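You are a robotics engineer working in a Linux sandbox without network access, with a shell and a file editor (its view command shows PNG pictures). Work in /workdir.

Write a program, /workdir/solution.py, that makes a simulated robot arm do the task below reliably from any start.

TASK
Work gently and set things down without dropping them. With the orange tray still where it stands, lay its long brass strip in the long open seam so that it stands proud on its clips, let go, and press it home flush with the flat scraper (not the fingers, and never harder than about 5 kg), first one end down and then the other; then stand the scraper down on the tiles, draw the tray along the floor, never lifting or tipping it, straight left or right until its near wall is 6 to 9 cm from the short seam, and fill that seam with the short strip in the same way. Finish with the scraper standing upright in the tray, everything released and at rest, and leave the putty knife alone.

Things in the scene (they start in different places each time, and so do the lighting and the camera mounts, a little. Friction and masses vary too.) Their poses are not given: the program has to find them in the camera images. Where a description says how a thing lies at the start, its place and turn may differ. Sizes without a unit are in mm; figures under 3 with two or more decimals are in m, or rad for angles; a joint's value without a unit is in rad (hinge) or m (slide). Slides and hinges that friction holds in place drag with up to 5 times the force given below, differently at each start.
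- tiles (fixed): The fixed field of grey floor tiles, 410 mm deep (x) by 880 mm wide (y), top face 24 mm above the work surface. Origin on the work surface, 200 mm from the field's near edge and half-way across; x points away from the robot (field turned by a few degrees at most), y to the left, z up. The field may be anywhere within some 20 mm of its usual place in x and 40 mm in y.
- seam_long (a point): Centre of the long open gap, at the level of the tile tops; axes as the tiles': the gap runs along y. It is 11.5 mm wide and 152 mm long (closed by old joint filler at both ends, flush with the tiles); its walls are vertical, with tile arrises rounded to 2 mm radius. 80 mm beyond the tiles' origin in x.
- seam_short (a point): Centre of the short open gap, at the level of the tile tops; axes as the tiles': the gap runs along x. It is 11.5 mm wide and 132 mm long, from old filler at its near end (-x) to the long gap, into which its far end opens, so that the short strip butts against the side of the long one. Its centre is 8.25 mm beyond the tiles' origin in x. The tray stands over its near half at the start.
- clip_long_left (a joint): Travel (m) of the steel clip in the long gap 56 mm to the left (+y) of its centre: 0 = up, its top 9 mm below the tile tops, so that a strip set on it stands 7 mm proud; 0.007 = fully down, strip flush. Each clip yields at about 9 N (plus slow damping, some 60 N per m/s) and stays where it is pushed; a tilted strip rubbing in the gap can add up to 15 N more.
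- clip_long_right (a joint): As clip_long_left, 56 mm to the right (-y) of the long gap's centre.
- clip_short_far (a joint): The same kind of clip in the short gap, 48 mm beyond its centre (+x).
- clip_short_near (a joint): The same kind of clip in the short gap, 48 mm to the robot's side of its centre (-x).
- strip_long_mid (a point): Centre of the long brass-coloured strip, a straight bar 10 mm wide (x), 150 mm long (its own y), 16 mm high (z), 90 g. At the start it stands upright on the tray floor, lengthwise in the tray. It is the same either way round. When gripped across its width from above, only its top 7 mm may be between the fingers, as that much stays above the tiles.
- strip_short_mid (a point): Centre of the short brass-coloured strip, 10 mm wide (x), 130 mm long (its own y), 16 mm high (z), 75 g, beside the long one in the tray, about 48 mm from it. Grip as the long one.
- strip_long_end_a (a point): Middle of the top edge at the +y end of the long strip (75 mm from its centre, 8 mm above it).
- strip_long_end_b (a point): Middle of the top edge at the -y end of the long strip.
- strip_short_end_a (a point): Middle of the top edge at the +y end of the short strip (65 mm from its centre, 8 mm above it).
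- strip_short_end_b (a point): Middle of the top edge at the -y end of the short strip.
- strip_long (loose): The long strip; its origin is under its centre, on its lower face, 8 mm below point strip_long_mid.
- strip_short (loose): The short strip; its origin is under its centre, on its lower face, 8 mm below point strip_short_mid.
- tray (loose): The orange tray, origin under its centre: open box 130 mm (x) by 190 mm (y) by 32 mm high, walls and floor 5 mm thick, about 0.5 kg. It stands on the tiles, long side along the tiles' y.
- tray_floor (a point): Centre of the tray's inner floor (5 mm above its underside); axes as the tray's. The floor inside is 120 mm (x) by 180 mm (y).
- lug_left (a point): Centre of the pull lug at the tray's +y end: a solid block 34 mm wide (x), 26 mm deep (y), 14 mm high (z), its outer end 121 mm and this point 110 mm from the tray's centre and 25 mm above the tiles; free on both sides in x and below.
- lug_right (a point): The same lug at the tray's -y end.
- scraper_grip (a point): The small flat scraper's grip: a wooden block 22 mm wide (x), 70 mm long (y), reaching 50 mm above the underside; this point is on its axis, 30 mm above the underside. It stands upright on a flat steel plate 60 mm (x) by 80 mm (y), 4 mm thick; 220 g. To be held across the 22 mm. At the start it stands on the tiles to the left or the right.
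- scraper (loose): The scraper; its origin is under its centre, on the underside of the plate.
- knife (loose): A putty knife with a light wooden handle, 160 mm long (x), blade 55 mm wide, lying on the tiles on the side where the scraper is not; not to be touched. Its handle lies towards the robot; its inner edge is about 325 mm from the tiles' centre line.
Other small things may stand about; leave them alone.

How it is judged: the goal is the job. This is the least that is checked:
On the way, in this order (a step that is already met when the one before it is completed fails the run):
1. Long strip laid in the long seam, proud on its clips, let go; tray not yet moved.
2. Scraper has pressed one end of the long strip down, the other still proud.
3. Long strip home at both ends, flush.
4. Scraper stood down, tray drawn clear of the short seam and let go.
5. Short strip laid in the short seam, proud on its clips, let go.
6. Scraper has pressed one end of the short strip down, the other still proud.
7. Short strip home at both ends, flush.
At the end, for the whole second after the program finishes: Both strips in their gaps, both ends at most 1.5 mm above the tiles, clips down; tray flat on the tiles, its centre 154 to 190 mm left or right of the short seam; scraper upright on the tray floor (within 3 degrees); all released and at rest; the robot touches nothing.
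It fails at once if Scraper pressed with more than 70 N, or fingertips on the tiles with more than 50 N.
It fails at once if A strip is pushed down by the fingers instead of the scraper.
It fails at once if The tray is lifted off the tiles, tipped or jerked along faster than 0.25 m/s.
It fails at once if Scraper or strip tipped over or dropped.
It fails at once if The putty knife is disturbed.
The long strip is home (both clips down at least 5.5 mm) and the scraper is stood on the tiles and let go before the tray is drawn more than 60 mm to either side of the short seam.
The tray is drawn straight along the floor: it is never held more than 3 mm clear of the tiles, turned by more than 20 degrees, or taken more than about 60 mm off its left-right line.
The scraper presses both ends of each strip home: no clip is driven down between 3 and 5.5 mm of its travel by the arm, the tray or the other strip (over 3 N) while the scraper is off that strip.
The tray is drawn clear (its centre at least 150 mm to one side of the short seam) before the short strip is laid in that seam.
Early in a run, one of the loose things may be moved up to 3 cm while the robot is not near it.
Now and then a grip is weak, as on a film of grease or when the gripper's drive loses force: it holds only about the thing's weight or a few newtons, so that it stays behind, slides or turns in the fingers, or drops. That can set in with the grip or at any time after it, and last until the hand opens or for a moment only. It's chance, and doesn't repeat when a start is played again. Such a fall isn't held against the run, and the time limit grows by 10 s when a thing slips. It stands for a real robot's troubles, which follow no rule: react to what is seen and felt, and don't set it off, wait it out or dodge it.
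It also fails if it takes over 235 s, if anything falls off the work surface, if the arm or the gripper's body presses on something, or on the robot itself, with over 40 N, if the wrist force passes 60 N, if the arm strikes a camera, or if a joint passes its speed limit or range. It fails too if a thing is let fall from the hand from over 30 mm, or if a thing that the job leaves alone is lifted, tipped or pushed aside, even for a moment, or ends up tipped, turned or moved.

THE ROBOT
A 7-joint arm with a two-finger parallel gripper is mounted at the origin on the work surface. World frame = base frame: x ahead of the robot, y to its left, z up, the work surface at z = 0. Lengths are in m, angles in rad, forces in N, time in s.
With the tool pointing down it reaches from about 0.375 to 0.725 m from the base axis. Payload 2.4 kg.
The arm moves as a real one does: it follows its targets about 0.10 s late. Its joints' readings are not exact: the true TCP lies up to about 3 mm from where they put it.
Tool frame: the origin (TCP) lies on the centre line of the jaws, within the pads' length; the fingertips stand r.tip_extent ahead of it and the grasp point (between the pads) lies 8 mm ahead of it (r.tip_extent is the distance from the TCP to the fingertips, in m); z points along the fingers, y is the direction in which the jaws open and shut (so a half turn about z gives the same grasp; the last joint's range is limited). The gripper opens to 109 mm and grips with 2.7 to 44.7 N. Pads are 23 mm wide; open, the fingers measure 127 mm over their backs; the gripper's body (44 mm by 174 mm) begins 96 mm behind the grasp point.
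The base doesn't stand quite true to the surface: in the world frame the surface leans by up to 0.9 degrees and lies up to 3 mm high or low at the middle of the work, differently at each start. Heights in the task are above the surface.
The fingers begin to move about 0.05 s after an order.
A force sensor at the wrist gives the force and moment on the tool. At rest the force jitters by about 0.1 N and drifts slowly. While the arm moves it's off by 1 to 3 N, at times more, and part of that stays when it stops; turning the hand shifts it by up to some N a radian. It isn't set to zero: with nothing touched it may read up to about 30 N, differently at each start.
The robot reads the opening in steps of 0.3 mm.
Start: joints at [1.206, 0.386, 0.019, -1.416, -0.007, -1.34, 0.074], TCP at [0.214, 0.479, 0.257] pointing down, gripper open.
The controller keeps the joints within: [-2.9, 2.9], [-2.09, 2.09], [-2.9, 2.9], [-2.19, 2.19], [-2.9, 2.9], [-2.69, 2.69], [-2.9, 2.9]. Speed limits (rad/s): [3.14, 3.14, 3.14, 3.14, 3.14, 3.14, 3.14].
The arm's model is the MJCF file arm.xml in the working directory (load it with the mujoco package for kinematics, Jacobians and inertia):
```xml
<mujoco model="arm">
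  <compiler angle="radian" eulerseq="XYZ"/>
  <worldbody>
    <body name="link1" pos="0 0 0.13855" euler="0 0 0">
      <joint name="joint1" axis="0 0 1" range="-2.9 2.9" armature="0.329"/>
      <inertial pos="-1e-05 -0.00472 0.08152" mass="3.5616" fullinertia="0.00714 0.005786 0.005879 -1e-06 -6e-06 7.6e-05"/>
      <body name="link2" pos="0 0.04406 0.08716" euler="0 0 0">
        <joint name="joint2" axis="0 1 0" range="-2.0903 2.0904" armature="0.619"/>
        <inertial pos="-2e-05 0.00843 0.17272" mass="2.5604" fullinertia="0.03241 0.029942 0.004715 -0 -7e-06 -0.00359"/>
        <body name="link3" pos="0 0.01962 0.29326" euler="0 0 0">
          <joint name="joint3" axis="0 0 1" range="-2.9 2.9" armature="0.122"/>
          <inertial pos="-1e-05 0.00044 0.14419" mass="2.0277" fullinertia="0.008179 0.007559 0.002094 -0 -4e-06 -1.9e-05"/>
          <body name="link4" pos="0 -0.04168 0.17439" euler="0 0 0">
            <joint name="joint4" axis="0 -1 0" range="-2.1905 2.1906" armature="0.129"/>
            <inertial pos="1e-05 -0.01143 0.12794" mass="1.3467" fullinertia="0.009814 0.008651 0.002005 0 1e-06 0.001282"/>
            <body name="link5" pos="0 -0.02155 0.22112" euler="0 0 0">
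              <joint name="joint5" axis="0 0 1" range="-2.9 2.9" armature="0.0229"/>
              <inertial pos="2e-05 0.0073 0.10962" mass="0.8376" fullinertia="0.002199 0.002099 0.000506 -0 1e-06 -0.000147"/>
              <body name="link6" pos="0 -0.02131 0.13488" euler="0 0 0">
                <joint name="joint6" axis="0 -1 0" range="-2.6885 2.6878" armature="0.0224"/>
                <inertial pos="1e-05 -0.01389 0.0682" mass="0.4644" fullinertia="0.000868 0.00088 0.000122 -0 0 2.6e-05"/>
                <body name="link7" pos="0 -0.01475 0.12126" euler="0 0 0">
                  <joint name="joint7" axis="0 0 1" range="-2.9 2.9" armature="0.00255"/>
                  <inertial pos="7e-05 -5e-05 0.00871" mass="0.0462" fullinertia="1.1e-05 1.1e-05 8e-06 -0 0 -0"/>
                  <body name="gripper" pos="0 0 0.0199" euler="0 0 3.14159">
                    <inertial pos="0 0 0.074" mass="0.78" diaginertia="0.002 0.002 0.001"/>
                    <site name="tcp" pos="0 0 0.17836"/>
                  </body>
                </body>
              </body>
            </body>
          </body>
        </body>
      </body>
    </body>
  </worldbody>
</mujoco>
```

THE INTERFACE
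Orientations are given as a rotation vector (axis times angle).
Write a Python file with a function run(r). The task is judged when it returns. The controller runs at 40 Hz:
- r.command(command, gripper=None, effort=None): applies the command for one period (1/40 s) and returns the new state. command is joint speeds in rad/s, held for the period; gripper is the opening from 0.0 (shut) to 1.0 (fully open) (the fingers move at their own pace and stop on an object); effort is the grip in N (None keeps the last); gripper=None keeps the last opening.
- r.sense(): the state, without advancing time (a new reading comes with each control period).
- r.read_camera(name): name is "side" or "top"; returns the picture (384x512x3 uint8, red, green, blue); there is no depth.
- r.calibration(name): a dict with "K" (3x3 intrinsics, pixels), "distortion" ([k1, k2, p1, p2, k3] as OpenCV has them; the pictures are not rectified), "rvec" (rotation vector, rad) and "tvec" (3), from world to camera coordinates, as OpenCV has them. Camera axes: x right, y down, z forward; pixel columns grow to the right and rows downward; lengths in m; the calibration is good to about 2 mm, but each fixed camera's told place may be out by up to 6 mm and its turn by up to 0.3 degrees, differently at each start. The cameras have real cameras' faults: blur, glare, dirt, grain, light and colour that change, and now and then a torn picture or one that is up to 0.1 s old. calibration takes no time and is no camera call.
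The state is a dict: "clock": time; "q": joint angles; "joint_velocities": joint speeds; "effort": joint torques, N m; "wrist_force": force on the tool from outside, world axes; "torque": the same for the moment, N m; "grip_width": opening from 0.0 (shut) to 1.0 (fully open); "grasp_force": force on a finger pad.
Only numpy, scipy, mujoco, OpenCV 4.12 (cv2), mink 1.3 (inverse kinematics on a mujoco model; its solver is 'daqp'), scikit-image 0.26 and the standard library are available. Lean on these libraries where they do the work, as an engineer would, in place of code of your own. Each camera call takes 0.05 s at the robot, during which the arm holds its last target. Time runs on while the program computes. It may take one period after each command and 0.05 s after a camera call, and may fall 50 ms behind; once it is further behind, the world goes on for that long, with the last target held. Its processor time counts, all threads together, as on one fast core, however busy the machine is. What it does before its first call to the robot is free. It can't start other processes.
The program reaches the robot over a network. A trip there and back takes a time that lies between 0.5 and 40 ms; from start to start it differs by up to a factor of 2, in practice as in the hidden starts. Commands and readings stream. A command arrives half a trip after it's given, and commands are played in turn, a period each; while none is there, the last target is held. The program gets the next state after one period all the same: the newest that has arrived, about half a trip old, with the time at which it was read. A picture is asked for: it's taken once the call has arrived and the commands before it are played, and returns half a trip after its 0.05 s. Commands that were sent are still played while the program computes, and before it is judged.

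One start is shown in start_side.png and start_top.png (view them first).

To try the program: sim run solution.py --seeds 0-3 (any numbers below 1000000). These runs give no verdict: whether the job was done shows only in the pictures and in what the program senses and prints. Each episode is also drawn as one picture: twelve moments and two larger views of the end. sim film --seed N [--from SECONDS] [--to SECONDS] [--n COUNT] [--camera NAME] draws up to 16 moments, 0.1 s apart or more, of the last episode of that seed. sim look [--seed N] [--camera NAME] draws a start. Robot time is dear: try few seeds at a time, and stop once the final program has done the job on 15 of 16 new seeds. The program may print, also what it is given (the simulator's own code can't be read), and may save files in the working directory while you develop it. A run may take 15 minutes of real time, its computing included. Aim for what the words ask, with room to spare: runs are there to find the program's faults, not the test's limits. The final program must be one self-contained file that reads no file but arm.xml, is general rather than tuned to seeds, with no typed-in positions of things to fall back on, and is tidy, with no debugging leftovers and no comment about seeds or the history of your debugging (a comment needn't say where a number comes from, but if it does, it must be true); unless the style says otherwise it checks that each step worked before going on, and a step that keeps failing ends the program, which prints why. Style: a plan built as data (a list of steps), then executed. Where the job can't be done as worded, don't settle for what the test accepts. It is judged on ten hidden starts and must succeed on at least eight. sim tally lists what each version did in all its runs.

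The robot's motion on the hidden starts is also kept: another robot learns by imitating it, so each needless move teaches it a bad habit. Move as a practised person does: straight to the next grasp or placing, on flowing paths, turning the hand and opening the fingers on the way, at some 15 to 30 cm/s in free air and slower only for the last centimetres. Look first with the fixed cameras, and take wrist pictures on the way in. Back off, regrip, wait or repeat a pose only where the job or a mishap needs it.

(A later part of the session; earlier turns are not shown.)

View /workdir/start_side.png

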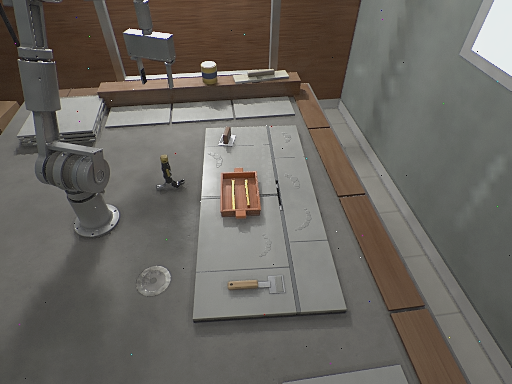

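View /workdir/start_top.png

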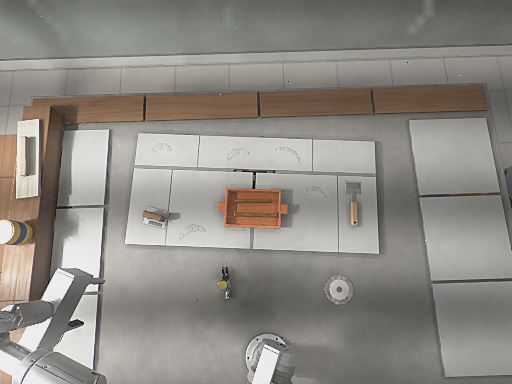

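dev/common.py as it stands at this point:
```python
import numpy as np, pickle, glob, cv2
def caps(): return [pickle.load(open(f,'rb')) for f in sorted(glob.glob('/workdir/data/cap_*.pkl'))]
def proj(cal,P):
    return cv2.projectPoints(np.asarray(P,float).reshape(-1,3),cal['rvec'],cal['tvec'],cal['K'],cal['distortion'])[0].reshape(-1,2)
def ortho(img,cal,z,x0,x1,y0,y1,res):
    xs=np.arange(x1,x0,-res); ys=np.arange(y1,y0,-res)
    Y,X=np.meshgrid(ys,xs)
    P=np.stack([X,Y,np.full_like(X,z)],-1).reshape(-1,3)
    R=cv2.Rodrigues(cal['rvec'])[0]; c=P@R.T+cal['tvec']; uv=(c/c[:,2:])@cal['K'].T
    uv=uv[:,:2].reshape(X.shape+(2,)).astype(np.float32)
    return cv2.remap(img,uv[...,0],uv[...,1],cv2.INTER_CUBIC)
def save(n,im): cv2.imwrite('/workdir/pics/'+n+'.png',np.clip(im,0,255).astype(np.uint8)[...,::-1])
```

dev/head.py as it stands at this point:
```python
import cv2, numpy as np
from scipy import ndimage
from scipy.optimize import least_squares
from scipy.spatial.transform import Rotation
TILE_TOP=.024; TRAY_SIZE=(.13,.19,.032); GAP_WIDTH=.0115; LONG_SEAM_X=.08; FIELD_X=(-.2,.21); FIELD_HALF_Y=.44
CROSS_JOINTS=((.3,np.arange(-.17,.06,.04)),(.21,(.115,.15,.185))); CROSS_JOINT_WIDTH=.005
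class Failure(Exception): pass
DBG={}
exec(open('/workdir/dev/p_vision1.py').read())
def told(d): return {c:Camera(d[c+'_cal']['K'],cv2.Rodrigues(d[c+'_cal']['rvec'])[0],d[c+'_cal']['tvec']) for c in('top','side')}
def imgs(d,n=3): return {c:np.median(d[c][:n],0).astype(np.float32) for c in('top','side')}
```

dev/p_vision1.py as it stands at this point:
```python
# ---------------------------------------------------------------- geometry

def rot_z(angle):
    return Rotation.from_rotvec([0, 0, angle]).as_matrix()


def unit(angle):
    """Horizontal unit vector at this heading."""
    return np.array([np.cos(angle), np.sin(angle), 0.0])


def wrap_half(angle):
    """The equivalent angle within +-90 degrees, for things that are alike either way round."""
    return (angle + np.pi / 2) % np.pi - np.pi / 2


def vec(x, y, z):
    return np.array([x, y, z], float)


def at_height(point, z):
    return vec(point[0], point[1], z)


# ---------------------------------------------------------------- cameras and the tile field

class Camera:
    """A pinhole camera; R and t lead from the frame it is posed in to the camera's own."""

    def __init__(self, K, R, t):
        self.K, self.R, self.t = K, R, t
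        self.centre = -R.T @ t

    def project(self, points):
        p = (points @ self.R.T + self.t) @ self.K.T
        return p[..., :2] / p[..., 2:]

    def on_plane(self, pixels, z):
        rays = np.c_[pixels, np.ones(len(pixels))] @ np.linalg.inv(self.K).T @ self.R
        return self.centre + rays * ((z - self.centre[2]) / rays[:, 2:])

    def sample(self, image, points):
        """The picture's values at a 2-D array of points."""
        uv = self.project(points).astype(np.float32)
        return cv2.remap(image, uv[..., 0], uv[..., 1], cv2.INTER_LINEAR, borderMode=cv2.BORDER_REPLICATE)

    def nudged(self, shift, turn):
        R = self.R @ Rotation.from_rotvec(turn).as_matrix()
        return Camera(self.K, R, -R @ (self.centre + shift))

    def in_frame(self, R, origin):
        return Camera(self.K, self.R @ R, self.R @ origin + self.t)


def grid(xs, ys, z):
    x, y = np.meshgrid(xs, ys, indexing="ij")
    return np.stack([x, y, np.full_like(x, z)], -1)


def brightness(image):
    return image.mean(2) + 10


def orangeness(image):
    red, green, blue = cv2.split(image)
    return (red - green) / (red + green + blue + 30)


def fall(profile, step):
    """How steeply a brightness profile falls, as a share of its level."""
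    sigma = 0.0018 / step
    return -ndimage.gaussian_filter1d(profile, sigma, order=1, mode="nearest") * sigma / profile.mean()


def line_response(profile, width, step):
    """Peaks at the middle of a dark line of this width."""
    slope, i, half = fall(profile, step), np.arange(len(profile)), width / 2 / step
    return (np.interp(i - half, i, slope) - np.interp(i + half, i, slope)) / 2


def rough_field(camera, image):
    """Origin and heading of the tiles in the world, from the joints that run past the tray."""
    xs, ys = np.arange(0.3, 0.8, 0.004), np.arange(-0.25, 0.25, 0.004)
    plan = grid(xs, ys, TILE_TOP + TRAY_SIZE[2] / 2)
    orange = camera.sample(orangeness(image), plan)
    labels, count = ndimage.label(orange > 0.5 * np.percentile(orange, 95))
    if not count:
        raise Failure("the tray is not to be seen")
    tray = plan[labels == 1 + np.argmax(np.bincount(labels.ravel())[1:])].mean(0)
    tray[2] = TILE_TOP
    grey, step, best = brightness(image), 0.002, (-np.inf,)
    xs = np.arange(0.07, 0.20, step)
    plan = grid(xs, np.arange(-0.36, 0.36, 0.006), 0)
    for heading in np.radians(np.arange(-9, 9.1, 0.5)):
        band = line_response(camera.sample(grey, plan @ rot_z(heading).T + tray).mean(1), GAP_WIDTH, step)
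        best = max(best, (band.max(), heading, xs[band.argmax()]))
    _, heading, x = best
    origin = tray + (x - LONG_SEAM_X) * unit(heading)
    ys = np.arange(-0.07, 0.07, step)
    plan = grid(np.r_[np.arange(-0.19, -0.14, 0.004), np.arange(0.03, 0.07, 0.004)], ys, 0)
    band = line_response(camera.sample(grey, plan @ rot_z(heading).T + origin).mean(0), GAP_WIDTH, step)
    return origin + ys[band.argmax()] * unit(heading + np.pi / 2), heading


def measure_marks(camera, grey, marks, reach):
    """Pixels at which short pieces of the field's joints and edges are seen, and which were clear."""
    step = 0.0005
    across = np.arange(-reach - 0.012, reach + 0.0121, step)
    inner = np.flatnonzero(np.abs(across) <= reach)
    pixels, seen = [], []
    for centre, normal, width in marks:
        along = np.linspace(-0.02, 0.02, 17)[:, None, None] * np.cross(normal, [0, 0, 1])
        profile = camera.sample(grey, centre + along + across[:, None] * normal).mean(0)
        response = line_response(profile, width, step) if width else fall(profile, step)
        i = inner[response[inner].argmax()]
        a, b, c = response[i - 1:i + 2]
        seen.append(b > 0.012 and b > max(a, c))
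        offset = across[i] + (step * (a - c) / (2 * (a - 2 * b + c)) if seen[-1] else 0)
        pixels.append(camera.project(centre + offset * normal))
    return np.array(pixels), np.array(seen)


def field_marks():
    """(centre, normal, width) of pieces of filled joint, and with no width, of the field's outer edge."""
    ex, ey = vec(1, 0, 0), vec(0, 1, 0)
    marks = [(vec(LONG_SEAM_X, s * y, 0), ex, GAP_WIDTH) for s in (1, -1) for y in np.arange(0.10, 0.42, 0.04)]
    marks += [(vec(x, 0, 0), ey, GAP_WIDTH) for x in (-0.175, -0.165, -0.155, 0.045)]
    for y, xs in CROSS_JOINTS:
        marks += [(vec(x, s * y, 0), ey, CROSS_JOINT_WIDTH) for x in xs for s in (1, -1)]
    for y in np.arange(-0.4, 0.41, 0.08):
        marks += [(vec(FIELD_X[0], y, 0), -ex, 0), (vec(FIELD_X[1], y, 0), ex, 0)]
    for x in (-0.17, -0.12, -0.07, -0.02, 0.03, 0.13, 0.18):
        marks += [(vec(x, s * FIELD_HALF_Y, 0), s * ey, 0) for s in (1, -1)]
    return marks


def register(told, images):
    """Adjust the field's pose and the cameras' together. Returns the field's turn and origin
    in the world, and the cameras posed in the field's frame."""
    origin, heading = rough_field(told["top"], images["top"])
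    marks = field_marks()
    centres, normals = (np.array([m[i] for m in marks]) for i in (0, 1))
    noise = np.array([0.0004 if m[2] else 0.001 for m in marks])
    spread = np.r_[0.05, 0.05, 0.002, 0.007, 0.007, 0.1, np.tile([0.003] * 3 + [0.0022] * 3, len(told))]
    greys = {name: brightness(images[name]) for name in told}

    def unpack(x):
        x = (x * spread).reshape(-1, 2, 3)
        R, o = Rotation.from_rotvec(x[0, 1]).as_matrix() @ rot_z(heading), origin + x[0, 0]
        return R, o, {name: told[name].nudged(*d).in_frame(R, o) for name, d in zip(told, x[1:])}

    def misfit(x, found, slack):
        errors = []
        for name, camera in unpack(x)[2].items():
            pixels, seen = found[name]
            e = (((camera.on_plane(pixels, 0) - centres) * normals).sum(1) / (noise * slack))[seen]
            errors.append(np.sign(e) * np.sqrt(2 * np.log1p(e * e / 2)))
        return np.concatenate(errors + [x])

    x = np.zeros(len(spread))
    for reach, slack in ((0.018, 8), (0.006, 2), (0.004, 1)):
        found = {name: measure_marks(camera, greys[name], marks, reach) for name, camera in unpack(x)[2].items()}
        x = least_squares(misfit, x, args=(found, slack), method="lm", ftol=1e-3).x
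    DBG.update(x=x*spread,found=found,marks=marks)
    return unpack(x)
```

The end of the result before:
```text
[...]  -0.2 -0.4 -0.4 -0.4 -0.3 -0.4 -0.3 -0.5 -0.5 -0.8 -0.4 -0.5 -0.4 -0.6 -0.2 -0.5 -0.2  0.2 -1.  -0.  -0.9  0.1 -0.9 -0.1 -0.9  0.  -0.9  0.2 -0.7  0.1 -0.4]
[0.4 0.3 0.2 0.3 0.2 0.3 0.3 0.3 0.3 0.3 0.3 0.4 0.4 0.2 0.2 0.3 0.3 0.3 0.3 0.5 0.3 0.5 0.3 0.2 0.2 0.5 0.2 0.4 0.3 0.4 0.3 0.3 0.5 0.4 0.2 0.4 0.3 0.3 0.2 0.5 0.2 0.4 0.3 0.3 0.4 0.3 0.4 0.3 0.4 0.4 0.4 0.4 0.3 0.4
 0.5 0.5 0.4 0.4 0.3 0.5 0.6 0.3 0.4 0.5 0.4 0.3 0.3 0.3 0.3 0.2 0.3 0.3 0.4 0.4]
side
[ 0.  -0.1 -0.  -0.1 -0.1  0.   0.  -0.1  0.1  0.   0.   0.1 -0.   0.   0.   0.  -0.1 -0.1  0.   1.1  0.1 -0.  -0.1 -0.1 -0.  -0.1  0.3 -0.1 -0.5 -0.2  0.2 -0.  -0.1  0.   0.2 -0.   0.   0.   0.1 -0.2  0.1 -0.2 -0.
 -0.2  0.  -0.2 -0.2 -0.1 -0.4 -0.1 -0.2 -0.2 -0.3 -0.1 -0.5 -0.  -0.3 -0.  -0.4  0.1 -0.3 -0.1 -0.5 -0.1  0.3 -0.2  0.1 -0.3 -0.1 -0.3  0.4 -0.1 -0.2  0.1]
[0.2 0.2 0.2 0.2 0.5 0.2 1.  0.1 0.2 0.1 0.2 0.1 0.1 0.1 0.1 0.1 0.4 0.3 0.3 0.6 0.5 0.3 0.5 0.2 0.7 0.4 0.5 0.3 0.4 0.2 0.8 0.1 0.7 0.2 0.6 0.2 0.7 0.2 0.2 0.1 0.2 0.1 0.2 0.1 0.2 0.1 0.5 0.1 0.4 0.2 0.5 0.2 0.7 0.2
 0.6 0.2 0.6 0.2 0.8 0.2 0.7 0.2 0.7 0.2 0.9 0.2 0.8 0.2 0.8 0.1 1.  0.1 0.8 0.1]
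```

```bash
cd /workdir/dev; cat > v5.py <<'E'
from common import *; from head import *
rows=[];rows2=[]
for d in caps():
    I=imgs(d); R,o,cams=register(told(d),I); row=[];row2=[]
    for c in cams:
        im=d[c][0].astype(np.float32); t=cams[c].sample(im,grid(np.arange(-.19,.2,.02),np.arange(-.42,.42,.02),0)).reshape(-1,3)
        im=im*(150/np.median(t,0))
        u,v=cams[c].project(vec(-.05,0,.02)).astype(int); cr=lambda a:cv2.resize(a[v-30:v+30,u-40:u+40],None,fx=3.3,fy=3.3,interpolation=cv2.INTER_NEAREST)
        r,g,b=cv2.split(im); y=g-.32*r-.68*b
        row+=[cr(im),cr(np.dstack([y*3+60]*3))]
        o_=cams[c].sample(im,grid(np.arange(.22,-.22,-.0024),np.arange(.46,-.46,-.0024),.04)); r,g,b=cv2.split(o_)
        row2+=[o_,np.dstack([(r-b)/(r+g+b+30)*700+40]*3)]
    rows.append(np.hstack(row)); rows2.append(np.hstack(row2))
save('a',np.hstack([np.vstack(rows[:6]),np.vstack(rows[6:])])); save('b',np.vstack([rows2[i] for i in (0,2,3,6,8,9,10)]))
E
python v5.py
```

View /workdir/pics/a.png

View /workdir/pics/b.png

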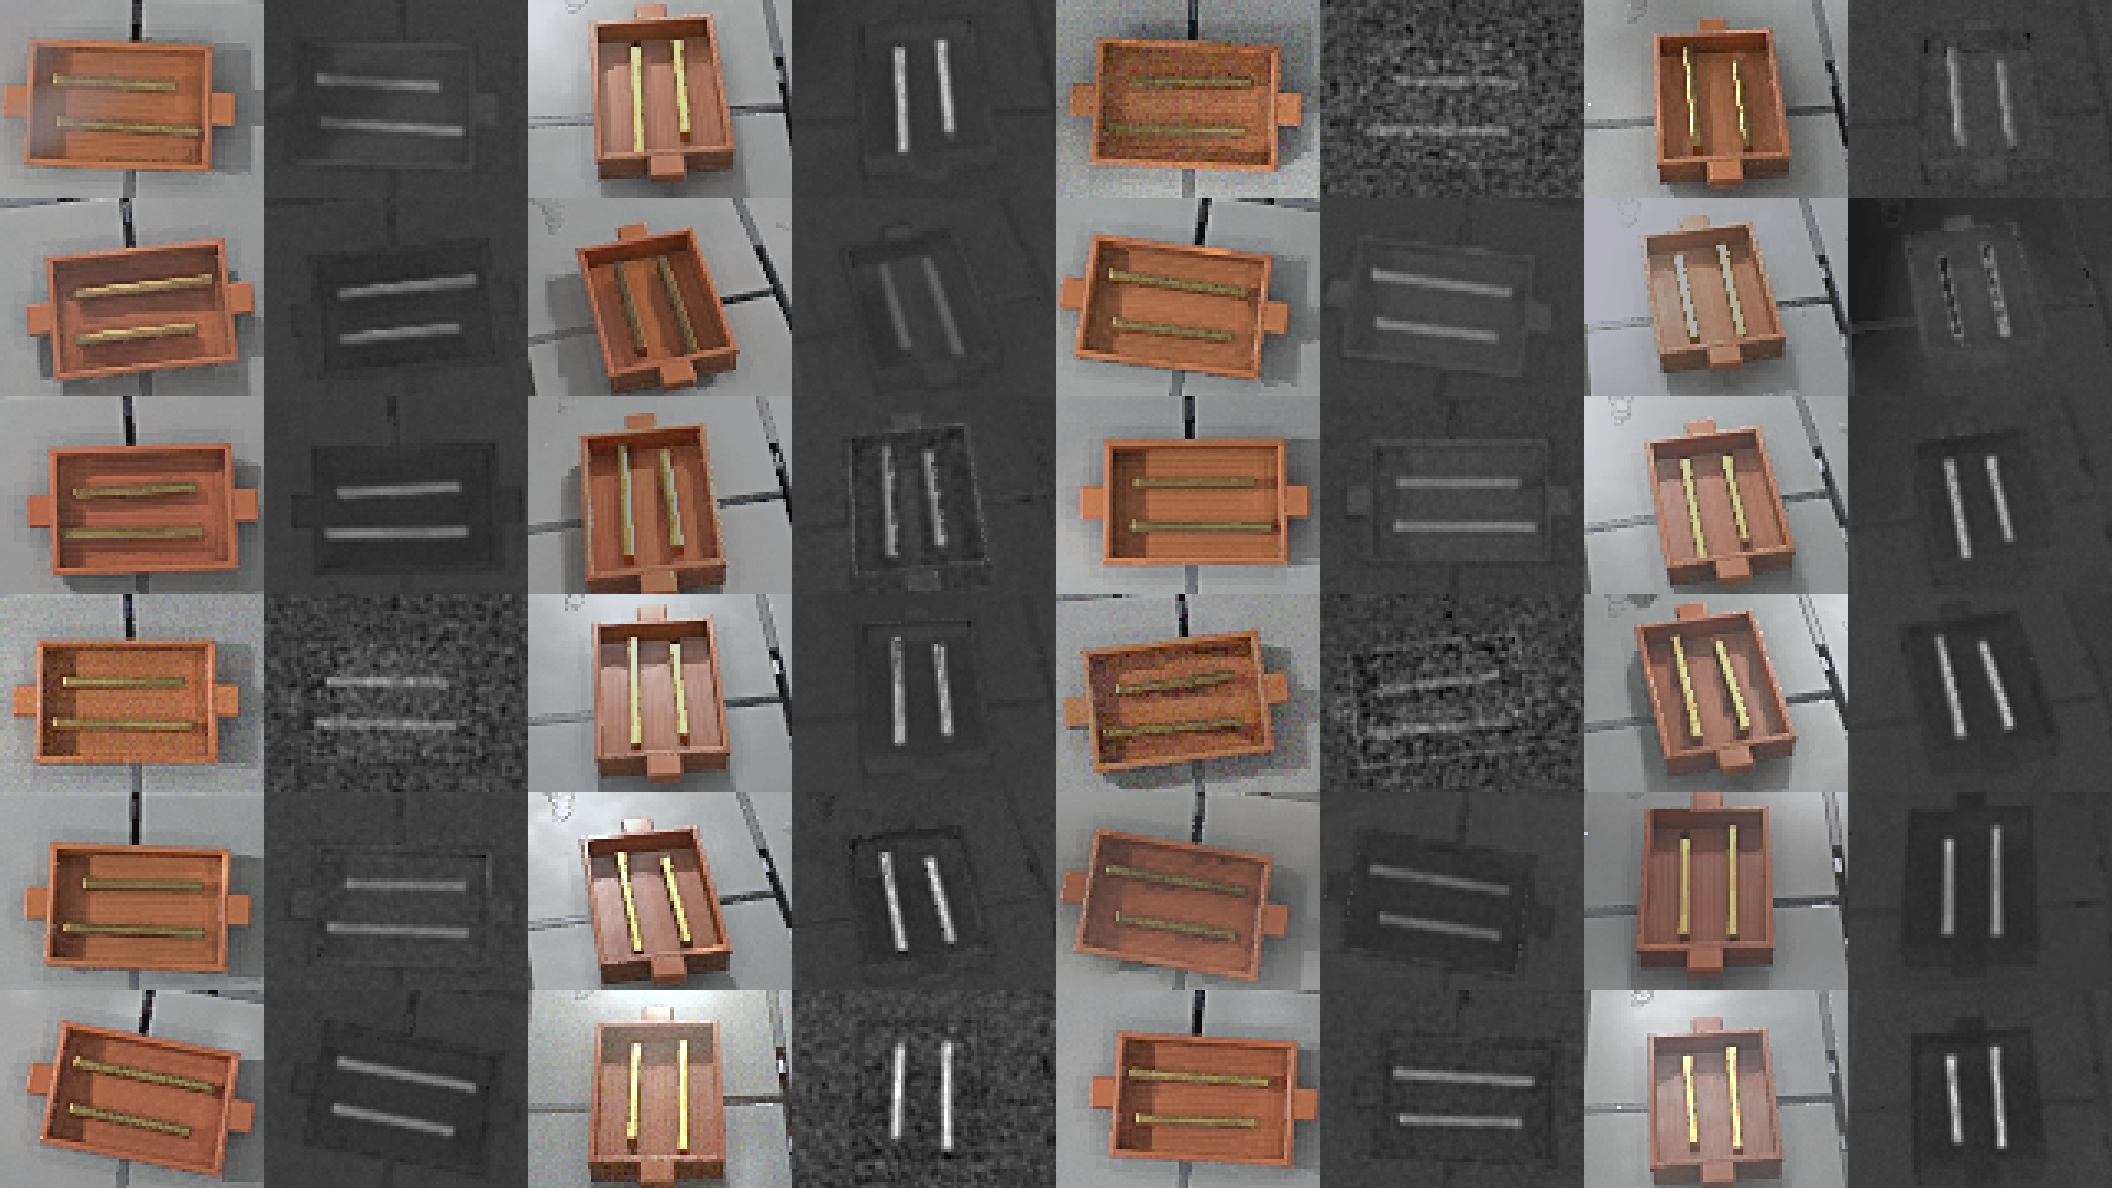

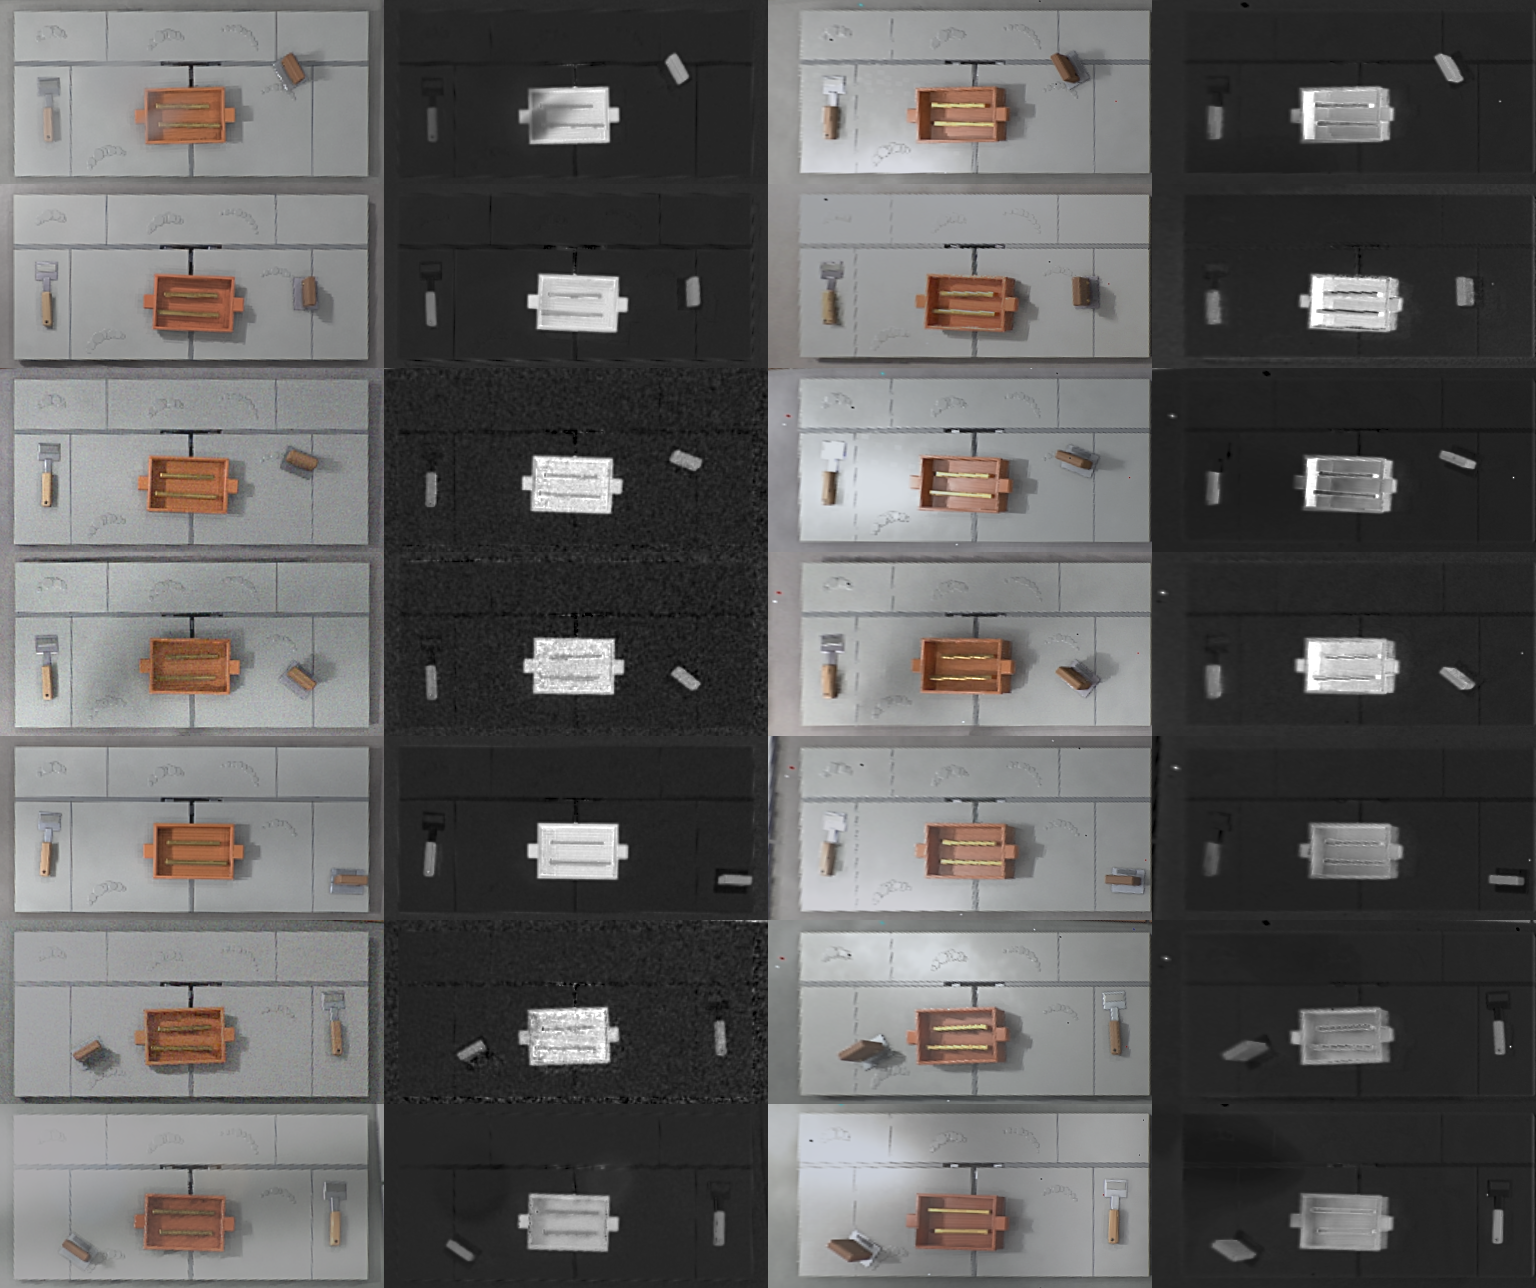

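```bash
cd /workdir/dev; cat > v6.py <<'E'
from common import *
np.set_printoptions(precision=2,suppress=True,linewidth=220)
q0=np.array([1.206, 0.386, 0.019, -1.416, -0.007, -1.34, 0.074])
for d in caps(): print((d['s']['q']-q0)*1e3,(d['s2']['q']-d['s']['q'])*1e3,d['s2']['clock'])
log,pics=pickle.load(open('../data/exp1.pkl','rb'))
for i in (0,1,2,4,8,12,19,135,215,300,790): print(i,(log[i]['q']-log[i]['qc'])*1e3)
E
python v6.py
```

```text
[ 2.3  -0.27  2.89 -0.38  2.24  2.19  1.86] [ 0.01 -0.03  0.    0.07  0.02  0.   -0.  ] 0.6333
[ 2.37 -0.27  3.   -3.27  2.24 -1.66 -0.35] [ 0.03 -0.03  0.02  0.    0.07 -0.   -0.01] 0.6333
[ 2.31 -0.27  2.88 -3.28  1.51  2.21 -1.69] [-0.01 -0.03 -0.01  0.01 -0.02  0.01  0.  ] 0.6333
[-1.57 -0.27  2.91 -3.27  1.49  2.21  1.49] [-0.   -0.03 -0.    0.   -0.    0.    0.  ] 0.6333
[-2.34  2.27  2.88 -0.38  2.36  2.21  1.37] [-0.01 -0.   -0.    0.07 -0.02 -0.    0.  ] 0.6333
[ 2.23 -0.27  2.88 -0.37  2.25 -1.69 -0.93] [ 0.12 -0.02  0.02  0.02  0.05  0.    0.03] 0.65
[ 2.39  2.25  3.   -3.26  2.19  1.44 -0.61] [ 0.01  0.02  0.01 -0.01  0.03  0.   -0.  ] 0.6417
[-2.31 -0.26  2.92 -0.38  2.27  2.2   1.32] [-0.   -0.04 -0.    0.07 -0.    0.    0.  ] 0.6333
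[ 2.3  -0.27  2.83 -3.28  1.46  0.02  0.16] [ 0.01 -0.03  0.01 -0.    0.03 -0.01  0.  ] 0.6417
[ 2.27 -0.27  2.79 -0.37  2.41 -1.8   0.59] [ 0.04 -0.03  0.01  0.    0.02 -0.   -0.02] 0.65
[-2.32 -0.27  2.94 -3.27  1.53  0.12  1.49] [ 0.   -0.04  0.01  0.    0.01 -0.   -0.  ] 0.6417
[ 2.43  2.26  2.89 -3.27  2.27  2.01 -0.54] [-0.02  0.01 -0.01 -0.01 -0.04  0.01  0.  ] 0.6417
0 [-14.66  -3.48  21.74  -3.84  -8.38   0.34   7.45]
1 [-12.91  -3.38  18.69  -3.86  -7.32   0.48   6.35]
2 [-10.04  -3.49  13.81  -3.7   -5.99  -0.29   4.58]
4 [-5.3  -3.5   6.   -2.22 -3.68 -3.28  2.  ]
8 [-1.17 -3.46 -0.09 -0.04 -1.84 -2.4  -0.09]
12 [ 0.13 -2.6  -1.61  1.28 -1.64 -0.08 -0.64]
19 [ 1.11 -1.07 -2.39  2.24 -1.62 -0.71 -0.91]
135 [ 4.92 -0.19 -2.66  2.83 -1.75 -1.93 -0.49]
215 [ 1.95 -0.2  -2.5   2.97 -1.95 -1.68 -0.45]
300 [ 1.53 -1.01 -2.8   3.78 -1.96 -3.69 -1.11]
790 [ 5.67  2.02 -2.74  7.67 -1.83 -3.99  2.8 ]
```

```bash
cd /workdir; cat > dev/a_head.py <<'E'
"""Lay two brass strips in the tile seams and press them home with the scraper.

The job is the list of steps in make_plan(); run() carries it out. Both cameras are registered to
the tile field, and all positions are in the field's frame (z = 0 on the tile tops). The cameras
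bring the hand to within a few millimetres; heights and the ends of the gaps are found by touch.
"""
from collections import Counter, deque
from dataclasses import dataclass

import cv2
import mink
import mujoco
import numpy as np
from scipy import ndimage
from scipy.optimize import least_squares
from scipy.spatial.transform import Rotation
from scipy.special import expit

# Shapes of the things (m).
TILE_TOP = 0.024
FIELD_X, FIELD_HALF_Y = (-0.200, 0.210), 0.440
LONG_SEAM_X, GAP_WIDTH = 0.080, 0.0115
CROSS_JOINTS = ((0.300, np.arange(-0.17, 0.06, 0.04)), (0.210, (0.115, 0.150, 0.185)))  # |y|, x to look at
CROSS_JOINT_WIDTH = 0.005
CLIP_DEPTH, CLIP_TRAVEL = 0.009, 0.007
STRIP_WIDTH, STRIP_HEIGHT = 0.010, 0.016
TRAY_SIZE, TRAY_WALL = (0.130, 0.190, 0.032), 0.005
LUG_SIZE, LUG_Y, LUG_Z = (0.034, 0.026, 0.014), 0.108, 0.025
PLATE_SIZE, BLOCK_SIZE = (0.060, 0.080, 0.004), (0.022, 0.070, 0.046)
FULL_OPENING, FINGER_SIZE = 0.109, (0.023, 0.009, 0.107)
PALM_SIZE = (0.044, 0.174, 0.075)

DT = 1 / 40
UP = np.array([0.0, 0.0, 1.0])


@dataclass(frozen=True)
class Seam:
    name: str
    centre: tuple      # of the open gap
    heading: float     # from the centre to the end at which the strip is butted against the filler
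    gap_length: float
    strip_length: float
    clip: float        # distance of the clips from the centre


LONG = Seam("long", (LONG_SEAM_X, 0, 0), -np.pi / 2, 0.152, 0.150, 0.056)
SHORT = Seam("short", (0.00825, 0, 0), np.pi, 0.132, 0.130, 0.048)


class Failure(Exception):
    """The job cannot go on."""


class Mishap(Exception):
    """A step did not work; the plan is taken up again at the step named, or at the same one."""

    def __init__(self, why, resume=None):
        super().__init__(why)
        self.resume = resume


E
python - <<'E'
s=open('/workdir/dev/p_vision1.py').read()
s=s.replace("    DBG.update(x=x*spread,found=found,marks=marks)\n","")
s=s.replace("(-0.175, -0.165, -0.155, 0.045)","(-0.175, -0.165, -0.155)")
s=s.replace("np.cross(normal, [0, 0, 1])","np.cross(normal, UP)")
open('/workdir/dev/b_field.py','w').write(s+'\n\n')
E
cat > dev/c_things.py <<'E'
# ---------------------------------------------------------------- finding things

@dataclass
class Box:
    centre: np.ndarray
    R: np.ndarray
    size: tuple

    CORNERS = np.array([[x, y, z] for x in (-0.5, 0.5) for y in (-0.5, 0.5) for z in (-0.5, 0.5)])
    FACES = ((0, 1, 3, 2), (4, 6, 7, 5), (0, 4, 5, 1), (2, 3, 7, 6), (0, 2, 6, 4), (1, 5, 7, 3))

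    def corners(self):
        return self.centre + (self.CORNERS * self.size) @ self.R.T

    def paint(self, camera, mask, value):
        outline = cv2.convexHull(np.rint(camera.project(self.corners())).astype(np.int32))
        cv2.fillConvexPoly(mask, outline, value)

    def coverage(self, camera, pixels):
        """For each face turned to the camera, the share of each pixel that it covers."""
        quads = camera.project(self.corners())[np.array(self.FACES)]
        eye = (camera.centre - self.centre) @ self.R / self.size
        quads = quads[np.stack([eye < -0.5, eye > 0.5], 1).ravel()]
        edges = np.roll(quads, -1, 1) - quads
        normals = edges[..., ::-1] * [1, -1] / (np.linalg.norm(edges, axis=2, keepdims=True) + 1e-9)
        inside = expit((normals @ pixels.T - (normals * quads).sum(2)[..., None]) / 0.4)
        return np.maximum(inside[:, :2] + inside[:, 2:] - 1, 0).prod(1)


def strip_shape(x, y, z, yaw, pitch, length):
    return [Box(vec(x, y, z), rot_z(yaw) @ rot_x(pitch), (STRIP_WIDTH, length, STRIP_HEIGHT))]


def scraper_shape(x, y, z, yaw):
    return [Box(vec(x, y, z + PLATE_SIZE[2] + BLOCK_SIZE[2] / 2), rot_z(yaw), BLOCK_SIZE)]


def tray_shape(x, y, yaw):
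    R = rot_z(yaw)
    lugs = [Box(vec(x, y, LUG_Z) + s * LUG_Y * R[:, 1], R, LUG_SIZE) for s in (1, -1)]
    return [Box(vec(x, y, TRAY_SIZE[2] / 2), R, TRAY_SIZE)] + lugs


class View:
    """One camera's picture as maps of colour, with a mask of the pixels that the arm leaves clear."""

    def __init__(self, camera, image, clear):
        tiles = camera.sample(image, grid(np.arange(-0.19, 0.2, 0.02), np.arange(-0.42, 0.42, 0.02), 0))
        tiles = tiles.reshape(-1, 3)
        usable = tiles[tiles.max(1) <= max(240, np.percentile(tiles.max(1), 10))]
        image = image * (150 / np.median(usable, 0))
        red, green, blue = cv2.split(image)
        warmth = (red - blue) / (red + green + blue + 30)
        self.camera, self.clear = camera, clear
        self.maps = {"brass": (green - 0.32 * red - 0.68 * blue) / 150,  # nil on grey and on orange
                     "orange": orangeness(image), "wood": warmth, "tray": np.minimum(warmth, 0.16)}

    def without(self, boxes):
        """This view with some more things masked."""
        view = copy(self)
        view.clear = self.clear.copy()
        for box in boxes:
            box.paint(self.camera, view.clear, 0)
        view.clear = cv2.erode(view.clear, np.ones((3, 3), np.uint8))
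        return view

    def plan(self, colour, corner, R, step, shape):
        """Weighted colour and weights on a level grid whose rows run along R's y."""
        c = self.camera
        H = c.K @ np.c_[c.R @ R[:, 1] * step, c.R @ R[:, 0] * step, c.R @ corner + c.t]
        values, weights = (cv2.warpPerspective(m, H, shape, flags=cv2.INTER_LINEAR | cv2.WARP_INVERSE_MAP)
                           for m in (self.maps[colour], self.clear.astype(np.float32)))
        return np.array([values * weights, weights])


def search(views, colour, size, centre, reach, yaws, allowed=None, step=0.003):
    """The level rectangle that stands out most in this colour: (contrast, x, y, yaw)."""
    half = int((reach + size[1] / 2 + 0.02) / step)
    offsets = np.arange(-half, half + 1) * step
    inner = np.array([int(s / step) | 1 for s in size[::-1]])
    outer, best = inner + 6, (-np.inf, 0, 0, 0)
    for yaw in yaws:
        R = rot_z(yaw)
        corner = centre + R @ vec(offsets[0], offsets[0], 0)
        plans = sum(v.plan(colour, corner, R, step, (len(offsets),) * 2) for v in views)
        inside, both = (np.array([cv2.boxFilter(p, -1, tuple(map(int, k)), normalize=False) for p in plans])
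                        for k in (inner, outer))
        around = both - inside
        score = (inside[0] - inside[1] * around[0] / (around[1] + 1)) / np.maximum(inside[1], 0.7 * inner.prod())
        x = centre[0] + R[0, 0] * offsets[:, None] + R[0, 1] * offsets
        y = centre[1] + R[1, 0] * offsets[:, None] + R[1, 1] * offsets
        ok = (np.hypot(x - centre[0], y - centre[1]) <= reach) & (allowed(x, y) if allowed else True)
        i = np.where(ok, score, -np.inf).argmax()
        best = max(best, (score.flat[i], x.flat[i], y.flat[i], yaw))
    return best


def fit(views, colour, shape, guess, spread, flat=False):
    """Refine a shape's parameters against the pictures; those with no spread stay as guessed.
    Each face has its own tint unless the thing is flat in colour. Also returns its contrast."""
    guess, spread = np.array(guess, float), np.array(spread, float)
    free, patches = spread > 0, []
    for view in views:
        near = np.zeros_like(view.clear)
        for box in shape(*guess):
            box.paint(view.camera, near, 1)
        seen = np.count_nonzero(near & view.clear)
        if seen > max(20, 0.15 * np.count_nonzero(near)):
            border = np.ones((9, 9), np.uint8)
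            rows, columns = np.nonzero((cv2.dilate(near, border) - cv2.erode(near, border)) & view.clear)
            values = view.maps[colour][rows, columns]
            patches.append([view.camera, np.c_[columns, rows].astype(float), values, values.std()])
    if not patches:
        return guess, 0.0

    def unpack(x):
        full = guess.copy()
        full[free] += x * spread[free]
        return full

    def explain(x, camera, pixels, values):
        faces = np.vstack([box.coverage(camera, pixels) for box in shape(*unpack(x))])
        whole = np.minimum(faces.sum(0), 1)
        A = np.vstack([np.ones(len(values)), whole] + ([] if flat else [faces])).T
        tints = np.linalg.solve(A.T @ A + np.diag([1e-6, 1e-6] + [0.3] * (A.shape[1] - 2)), A.T @ values)
        model = A @ tints
        return model - values, (model - tints[0]).sum() / (whole.sum() + 1)

    def misfit(x):
        return np.concatenate([explain(x, *patch[:3])[0] / (2 * patch[3]) for patch in patches] + [x])

    x = np.zeros(free.sum())
    for _ in range(2):
        x = least_squares(misfit, x, method="lm", ftol=1e-3, max_nfev=60).x
        for patch in patches:
            patch[3] = explain(x, *patch[:3])[0].std() + 1e-3
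    return unpack(x), max(explain(x, *patch[:3])[1] for patch in patches)


def near_yaws(yaw, degrees, step):
    return yaw + np.radians(np.arange(-degrees, degrees + 0.1, step))


def find_tray(views, near):
    """The tray's (x, y, yaw), looked for around a pose."""
    _, *pose = search(views, "orange", TRAY_SIZE[:2], at_height(near, TRAY_SIZE[2] / 2), 0.05,
                      near_yaws(near[2], 12, 4), step=0.004)
    pose, contrast = fit(views, "tray", tray_shape, pose, (0.02, 0.02, 0.2), flat=True)
    if contrast < 0.06:
        raise Mishap("the tray is not to be seen")
    return pose


def find_scraper(views, centre, reach, allowed=None):
    """(contrast, pose) of the likeliest scraper. Its grip is a redder wood than the knife's handle."""
    contrast, x, y, yaw = search(views, "orange", BLOCK_SIZE[:2], at_height(centre, 0.035), reach,
                                 near_yaws(0, 90, 15), allowed, step=0.004)
    pose, _ = fit(views, "wood", scraper_shape, (x, y, 0, yaw), (0.02, 0.02, 0, 0.5))
    return contrast, pose


def rim_of(tray):
    """The tray's walls, as boxes."""
    R, (width, length, height) = rot_z(tray[2]), TRAY_SIZE
    middle = at_height(tray, height / 2)
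    return ([Box(middle + s * (width - TRAY_WALL) / 2 * R[:, 0], R, (TRAY_WALL, length, height)) for s in (1, -1)]
            + [Box(middle + s * (length - TRAY_WALL) / 2 * R[:, 1], R, (width, TRAY_WALL, height)) for s in (1, -1)])


def find_strip(views, length, centre, reach, yaws, length_spread=0):
    """(contrast, pose) of a strip that stands level near this centre."""
    top = centre + STRIP_HEIGHT / 2 * UP
    _, x, y, yaw = search(views, "brass", (STRIP_WIDTH, length), top, reach, yaws)
    pose, contrast = fit(views, "brass", strip_shape, (x, y, centre[2], yaw, 0, length),
                         (0.01, 0.02, 0, 0.1, 0, length_spread))
    return contrast, pose


def find_both_strips(views, tray):
    """The poses of the long and the short strip in the tray."""
    views = [view.without(rim_of(tray)) for view in views]
    centre, poses = at_height(tray, TRAY_WALL + STRIP_HEIGHT / 2), []
    for _ in range(2):
        contrast, pose = find_strip(views, 0.140, centre, 0.06, near_yaws(tray[2], 12, 3), 0.02)
        if contrast < BRASS_CONTRAST:
            raise Mishap("the strips are not both to be seen in the tray")
        poses.append(pose)
        views = [view.without(strip_shape(*pose)) for view in views]
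    return sorted(poses, key=lambda pose: -pose[5])


E
python - <<'E'
p='/workdir/dev/'
s=open(p+'a_head.py').read()
s=s.replace("from dataclasses","from copy import copy\nfrom dataclasses").replace("DT = 1 / 40","BRASS_CONTRAST, WOOD_CONTRAST = 0.04, 0.03  # the least that counts as seeing the thing\n\nDT = 1 / 40")
open(p+'a_head.py','w').write(s)
s=open(p+'b_field.py').read()
s=s.replace("def unit(",'''def rot_x(angle):
    return Rotation.from_rotvec([angle, 0, 0]).as_matrix()


def unit(''')
open(p+'b_field.py','w').write(s)
E
cd dev; cat > v7.py <<'E'
from common import *; import time
exec(''.join(open(f).read() for f in('a_head.py','b_field.py','c_things.py')))
np.set_printoptions(precision=1,suppress=True,linewidth=220)
def draw(im,cam,boxes,k):
    for b in boxes:
        q=(cam.project(b.corners())+.5)*k
        for f in Box.FACES: cv2.polylines(im,[(q[list(f)]*16).astype(np.int32)],True,(0,255,255),1,cv2.LINE_AA,4)
rows=[]
for d in caps():
    told={c:Camera(d[c+'_cal']['K'],cv2.Rodrigues(d[c+'_cal']['rvec'])[0],d[c+'_cal']['tvec']) for c in('top','side')}
    I={c:np.median(d[c][:3],0).astype(np.float32) for c in told}
    t=time.time();R,o,cams=register(told,I); V=[View(cams[c],I[c],np.ones((384,512),np.uint8)) for c in cams]; T=[time.time()-t]
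    tray=find_tray(V,(-.055,0,0));T+=[time.time()-t]; L,S=find_both_strips(V,tray);T+=[time.time()-t]
    Vs=[v.without(tray_shape(*tray)) for v in V]
    c=[find_scraper(Vs,vec(0,s*.3,0),.24,lambda x,y:(abs(y)>.14)&(abs(y)<.45)&(abs(x)<.2)) for s in(1,-1)];T+=[time.time()-t]
    sc=max(c,key=lambda k:k[0])[1]
    print(np.array(T)*1e3,tray*1e3,L[[0,1,3,5]]*1e3,S[[0,1,3,5]]*1e3,sc*1e3,[round(float(k[0]),3) for k in c])
    for v in V: print('     ',(fit([v],'tray',tray_shape,tray,(.02,.02,.2),True)[0]-tray)*1e3,[((lambda f:((f[0]-P)[[0,1,3]]*1e3,round(float(f[1]),2)))(fit([v.without(rim_of(tray))],'brass',strip_shape,P,(.01,.02,0,.1,0,0)))) for P in(L,S)],(fit([v],'wood',scraper_shape,sc,(.02,.02,0,.5))[0]-sc)*1e3)
    row=[]
    for n in cams:
        im=cv2.resize(I[n],None,fx=4,fy=4,interpolation=cv2.INTER_CUBIC).clip(0,255).astype(np.uint8); draw(im,cams[n],scraper_shape(*sc),4)
        u,v=(cams[n].project(vec(sc[0],sc[1],.025))*4).astype(int); row.append(im[v-75:v+75,u-75:u+75])
    rows.append(np.hstack(row))
save('a',np.vstack([np.hstack(rows[i:i+4]) for i in(0,4,8)]))
E
OMP_NUM_THREADS=1 python v7.py
```

View /workdir/pics/a.png

```text
[119.1 188.3 249.3 310.9] [-53.4  16.6  16.8] [-76.4   4.9 -12.6 151. ] [-31.   22.8   1.7 130.4] [   57.   -245.3     0.  -1043. ] [0.018, 0.059]
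      [ 0.3 -0.5  1.5] [(array([ -0.3, -22.7,   5.5]), 0.1), (array([ 0.5, -0.5, -7.2]), 0.07)] [ -0.1  -0.3   0.  -20.1]
      [-0.3  1.  -0.1] [(array([ 0.1,  1.4, -1.7]), 0.3), (array([-0.1,  0.7,  0.4]), 0.24)] [ 3.2  2.9  0.  61.2]
[112.4 168.2 205.7 270.7] [-59.4  -2.5  -4.2] [-35.3  -9.4  -6.7 148.3] [-84.6   4.  -11.5 127.7] [   57.7   336.      0.  -1292.6] [0.051, 0.014]
      [ 0.1 -0.6 -2.5] [(array([ 0.1, -0. , -1.5]), 0.12), (array([ 0. ,  0.2, -0.6]), 0.12)] [ 0.8 -0.   0.   3.2]
      [-0.2  1.1  3.4] [(array([-0.1, -1. ,  3. ]), 0.07), (array([-0. , -2.7,  3.5]), 0.07)] [ -0.2   7.    0.  -76.8]
[108.6 163.9 200.9 257. ] [-63.5  -4.7 -40. ] [-88.4   6.9 -53.5 147.9] [-42.6   1.5 -16.2 130.8] [ -37.8 -283.2    0.  1619.7] [0.017, 0.052]
      [0.8 0.2 2.6] [(array([-0.1,  0.2, -0.7]), 0.14), (array([-0. ,  0. , -0.3]), 0.13)] [ -0.6   0.9   0.  -16.6]
      [-1.2  0.7 -1.1] [(array([ 0.7, -1.5, -5.1]), 0.14), (array([-0.1, -0.9,  3.3]), 0.15)] [ 0.2 -1.5  0.   5.2]
[104.4 164.2 207.2 260.1] [-55.5   9.4 -36.7] [-82.6  -8.2 -59.5 147. ] [-34.3  11.8 -36.7 130.7] [   3.1 -264.7    0.  -362.2] [0.023, 0.058]
      [0.  0.1 1. ] [(array([ 1.3, 22.7,  6.5]), 0.1), (array([-0.2,  0.4, -7.8]), 0.1)] [-1.   0.1  0.  -8.5]
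      [-0.8  0.1 -1.5] [(array([ 0.3,  6.1, -1.5]), 0.24), (array([ 0. , -0.7,  2. ]), 0.22)] [ 0.7  0.1  0.  -6.8]
[105.7 167.4 207.5 273.1] [-61.8  -2.4 -27.7] [-88.    2.6 -28.6 154. ] [-38.1  -6.3  -9.5 130.2] [   69.2   258.9     0.  -1514.1] [0.047, 0.015]
      [-0.1 -0.2  0. ] [(array([ 0. , -1. , -0.1]), 0.09), (array([-0. , -0. , -0.7]), 0.09)] [ 0.3 -0.1  0.   1.3]
      [-0.3  0.3  4.9] [(array([ 0. ,  1.1, -0.1]), 0.26), (array([-0. ,  0.5,  0.6]), 0.25)] [  1.4   7.    0.  -29. ]
[110.5 185.2 227.2 295. ] [-55.8  -4.1 -27.1] [-31.1  -2.6 -30.2 151.3] [-81.4   4.8 -36.2 131.2] [  36.9  347.     0.  1576.5] [0.037, 0.016]
      [0.  0.1 0.5] [(array([-0.2, -0. , -0. ]), 0.13), (array([-0.2, -0.1, -0.5]), 0.14)] [ -0.9   0.2   0.  -72.2]
      [-0.9 -2.  -1.2] [(array([ 0.5,  2.7, -2.6]), 0.38), (array([ 0.8,  0.8, -2.7]), 0.32)] [-0.   8.7  0.  74.5]
[111.1 163.7 205.8 264.7] [-51.4   6.4 -14.3] [-80.4  21.8   4.2 147. ] [-28.6   1.7  11.5 127.3] [ -81.1 -263.1    0.  -644.6] [0.022, 0.055]
      [ 0.2 -1.  -0.5] [(array([ 1.3, -5.5,  1.1]), 0.09), (array([ 1. , -0.5,  4.5]), 0.07)] [ -0.2  -0.3   0.  -24.7]
      [-0.4  0.9  1.3] [(array([-1. ,  8.5,  9.1]), 0.16), (array([-1.2,  9.4, -3.4]), 0.11)] [ 0.1  1.3  0.  38.4]
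[105.8 170.5 213.  273.4] [-59.1  14.6  26.3] [-35.   16.5  12.8 150.1] [-86.2  14.2  29.3 129.6] [ -86.3 -265.8    0.   -45.4] [0.022, 0.063]
      [-0.1  0.4  0.9] [(array([-0.1, -0.1,  0.2]), 0.09), (array([ 0. , -0.1, -0.3]), 0.1)] [-0.4  0.3  0.  -6.9]
      [ 0.1  0.6 -4.9] [(array([  2. ,  15.8, -19.9]), 0.09), (array([-0.3,  5.5, 26.6]), 0.01)] [  0.6  -3.4   0.  -10.9]
[106.7 170.4 211.8 281.9] [-52.6  -3.9 -10.2] [-80.5 -10.1 -23.7 150.3] [-32.7  -3.1 -17.9 130.2] [-125.3 -386.4    0.   -49.8] [0.024, 0.064]
      [-0.   0.2 -1.8] [(array([0.3, 0. , 3.4]), 0.09), (array([ 0.4,  0. , -1.2]), 0.08)] [-0.2  1.2  0.  -5.8]
      [-0.1  1.6  6.1] [(array([-0.3, -0.2, -2.9]), 0.21), (array([-0.3,  0.2,  0.9]), 0.17)] [ 0.  -1.3  0.   0.9]
[107.9 171.  210.  277.1] [-54.4  17.5  35.1] [-82.2  23.3   3.6 145.3] [-34.   17.   47.1 129.6] [-93.6 250.    0.  478.8] [0.046, 0.022]
      [ 0.3 -0.6 -3. ] [(array([-1.1,  0.8,  3.2]), 0.09), (array([-0.8, -0.1, -1.3]), 0.08)] [ 0.1  0.1  0.  14.5]
      [-0.6  2.2  3.6] [(array([ 0.1, -0.1, -0.9]), 0.21), (array([0.1, 0. , 0.2]), 0.2)] [  0.4  -0.5   0.  -39.5]
[113.7 178.9 218.1 285.3] [-61.6  17.4 -30.7] [-35.8  20.  -30.6 150.2] [-85.4  14.  -15.3 130.3] [-130.3  277.3    0.  -595.1] [0.041, 0.019]
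      [ 0.3 -0.2 -0.3] [(array([-0.1, -0. ,  1.5]), 0.09), (array([-0.3, -0.1, -0.5]), 0.1)] [-0.1 -0.1  0.  -6.7]
      [-1.   2.1  2.5] [(array([ 0.1, -0.8, -4.3]), 0.23), (array([ 0.6, -0. , -0.7]), 0.2)] [ 1.   2.2  0.  86.2]
[111.7 169.7 211.4 266.1] [-57.2 -14.6  27.7] [-35.   -6.9  17.8 151.4] [-82.   -7.7  53.3 132.2] [ -69.9 -272.2    0.   476.3] [0.021, 0.057]
      [0.1 0.  0.7] [(array([-0. , -0. , -0.7]), 0.14), (array([-0.1, -0.2,  0.9]), 0.14)] [-0.1  1.1  0.  12.3]
      [-0.7  2.5 -2.6] [(array([0. , 0.1, 3. ]), 0.28), (array([ 0.1,  1.4, -4.4]), 0.27)] [ -0.   -1.9   0.  -11.2]
```

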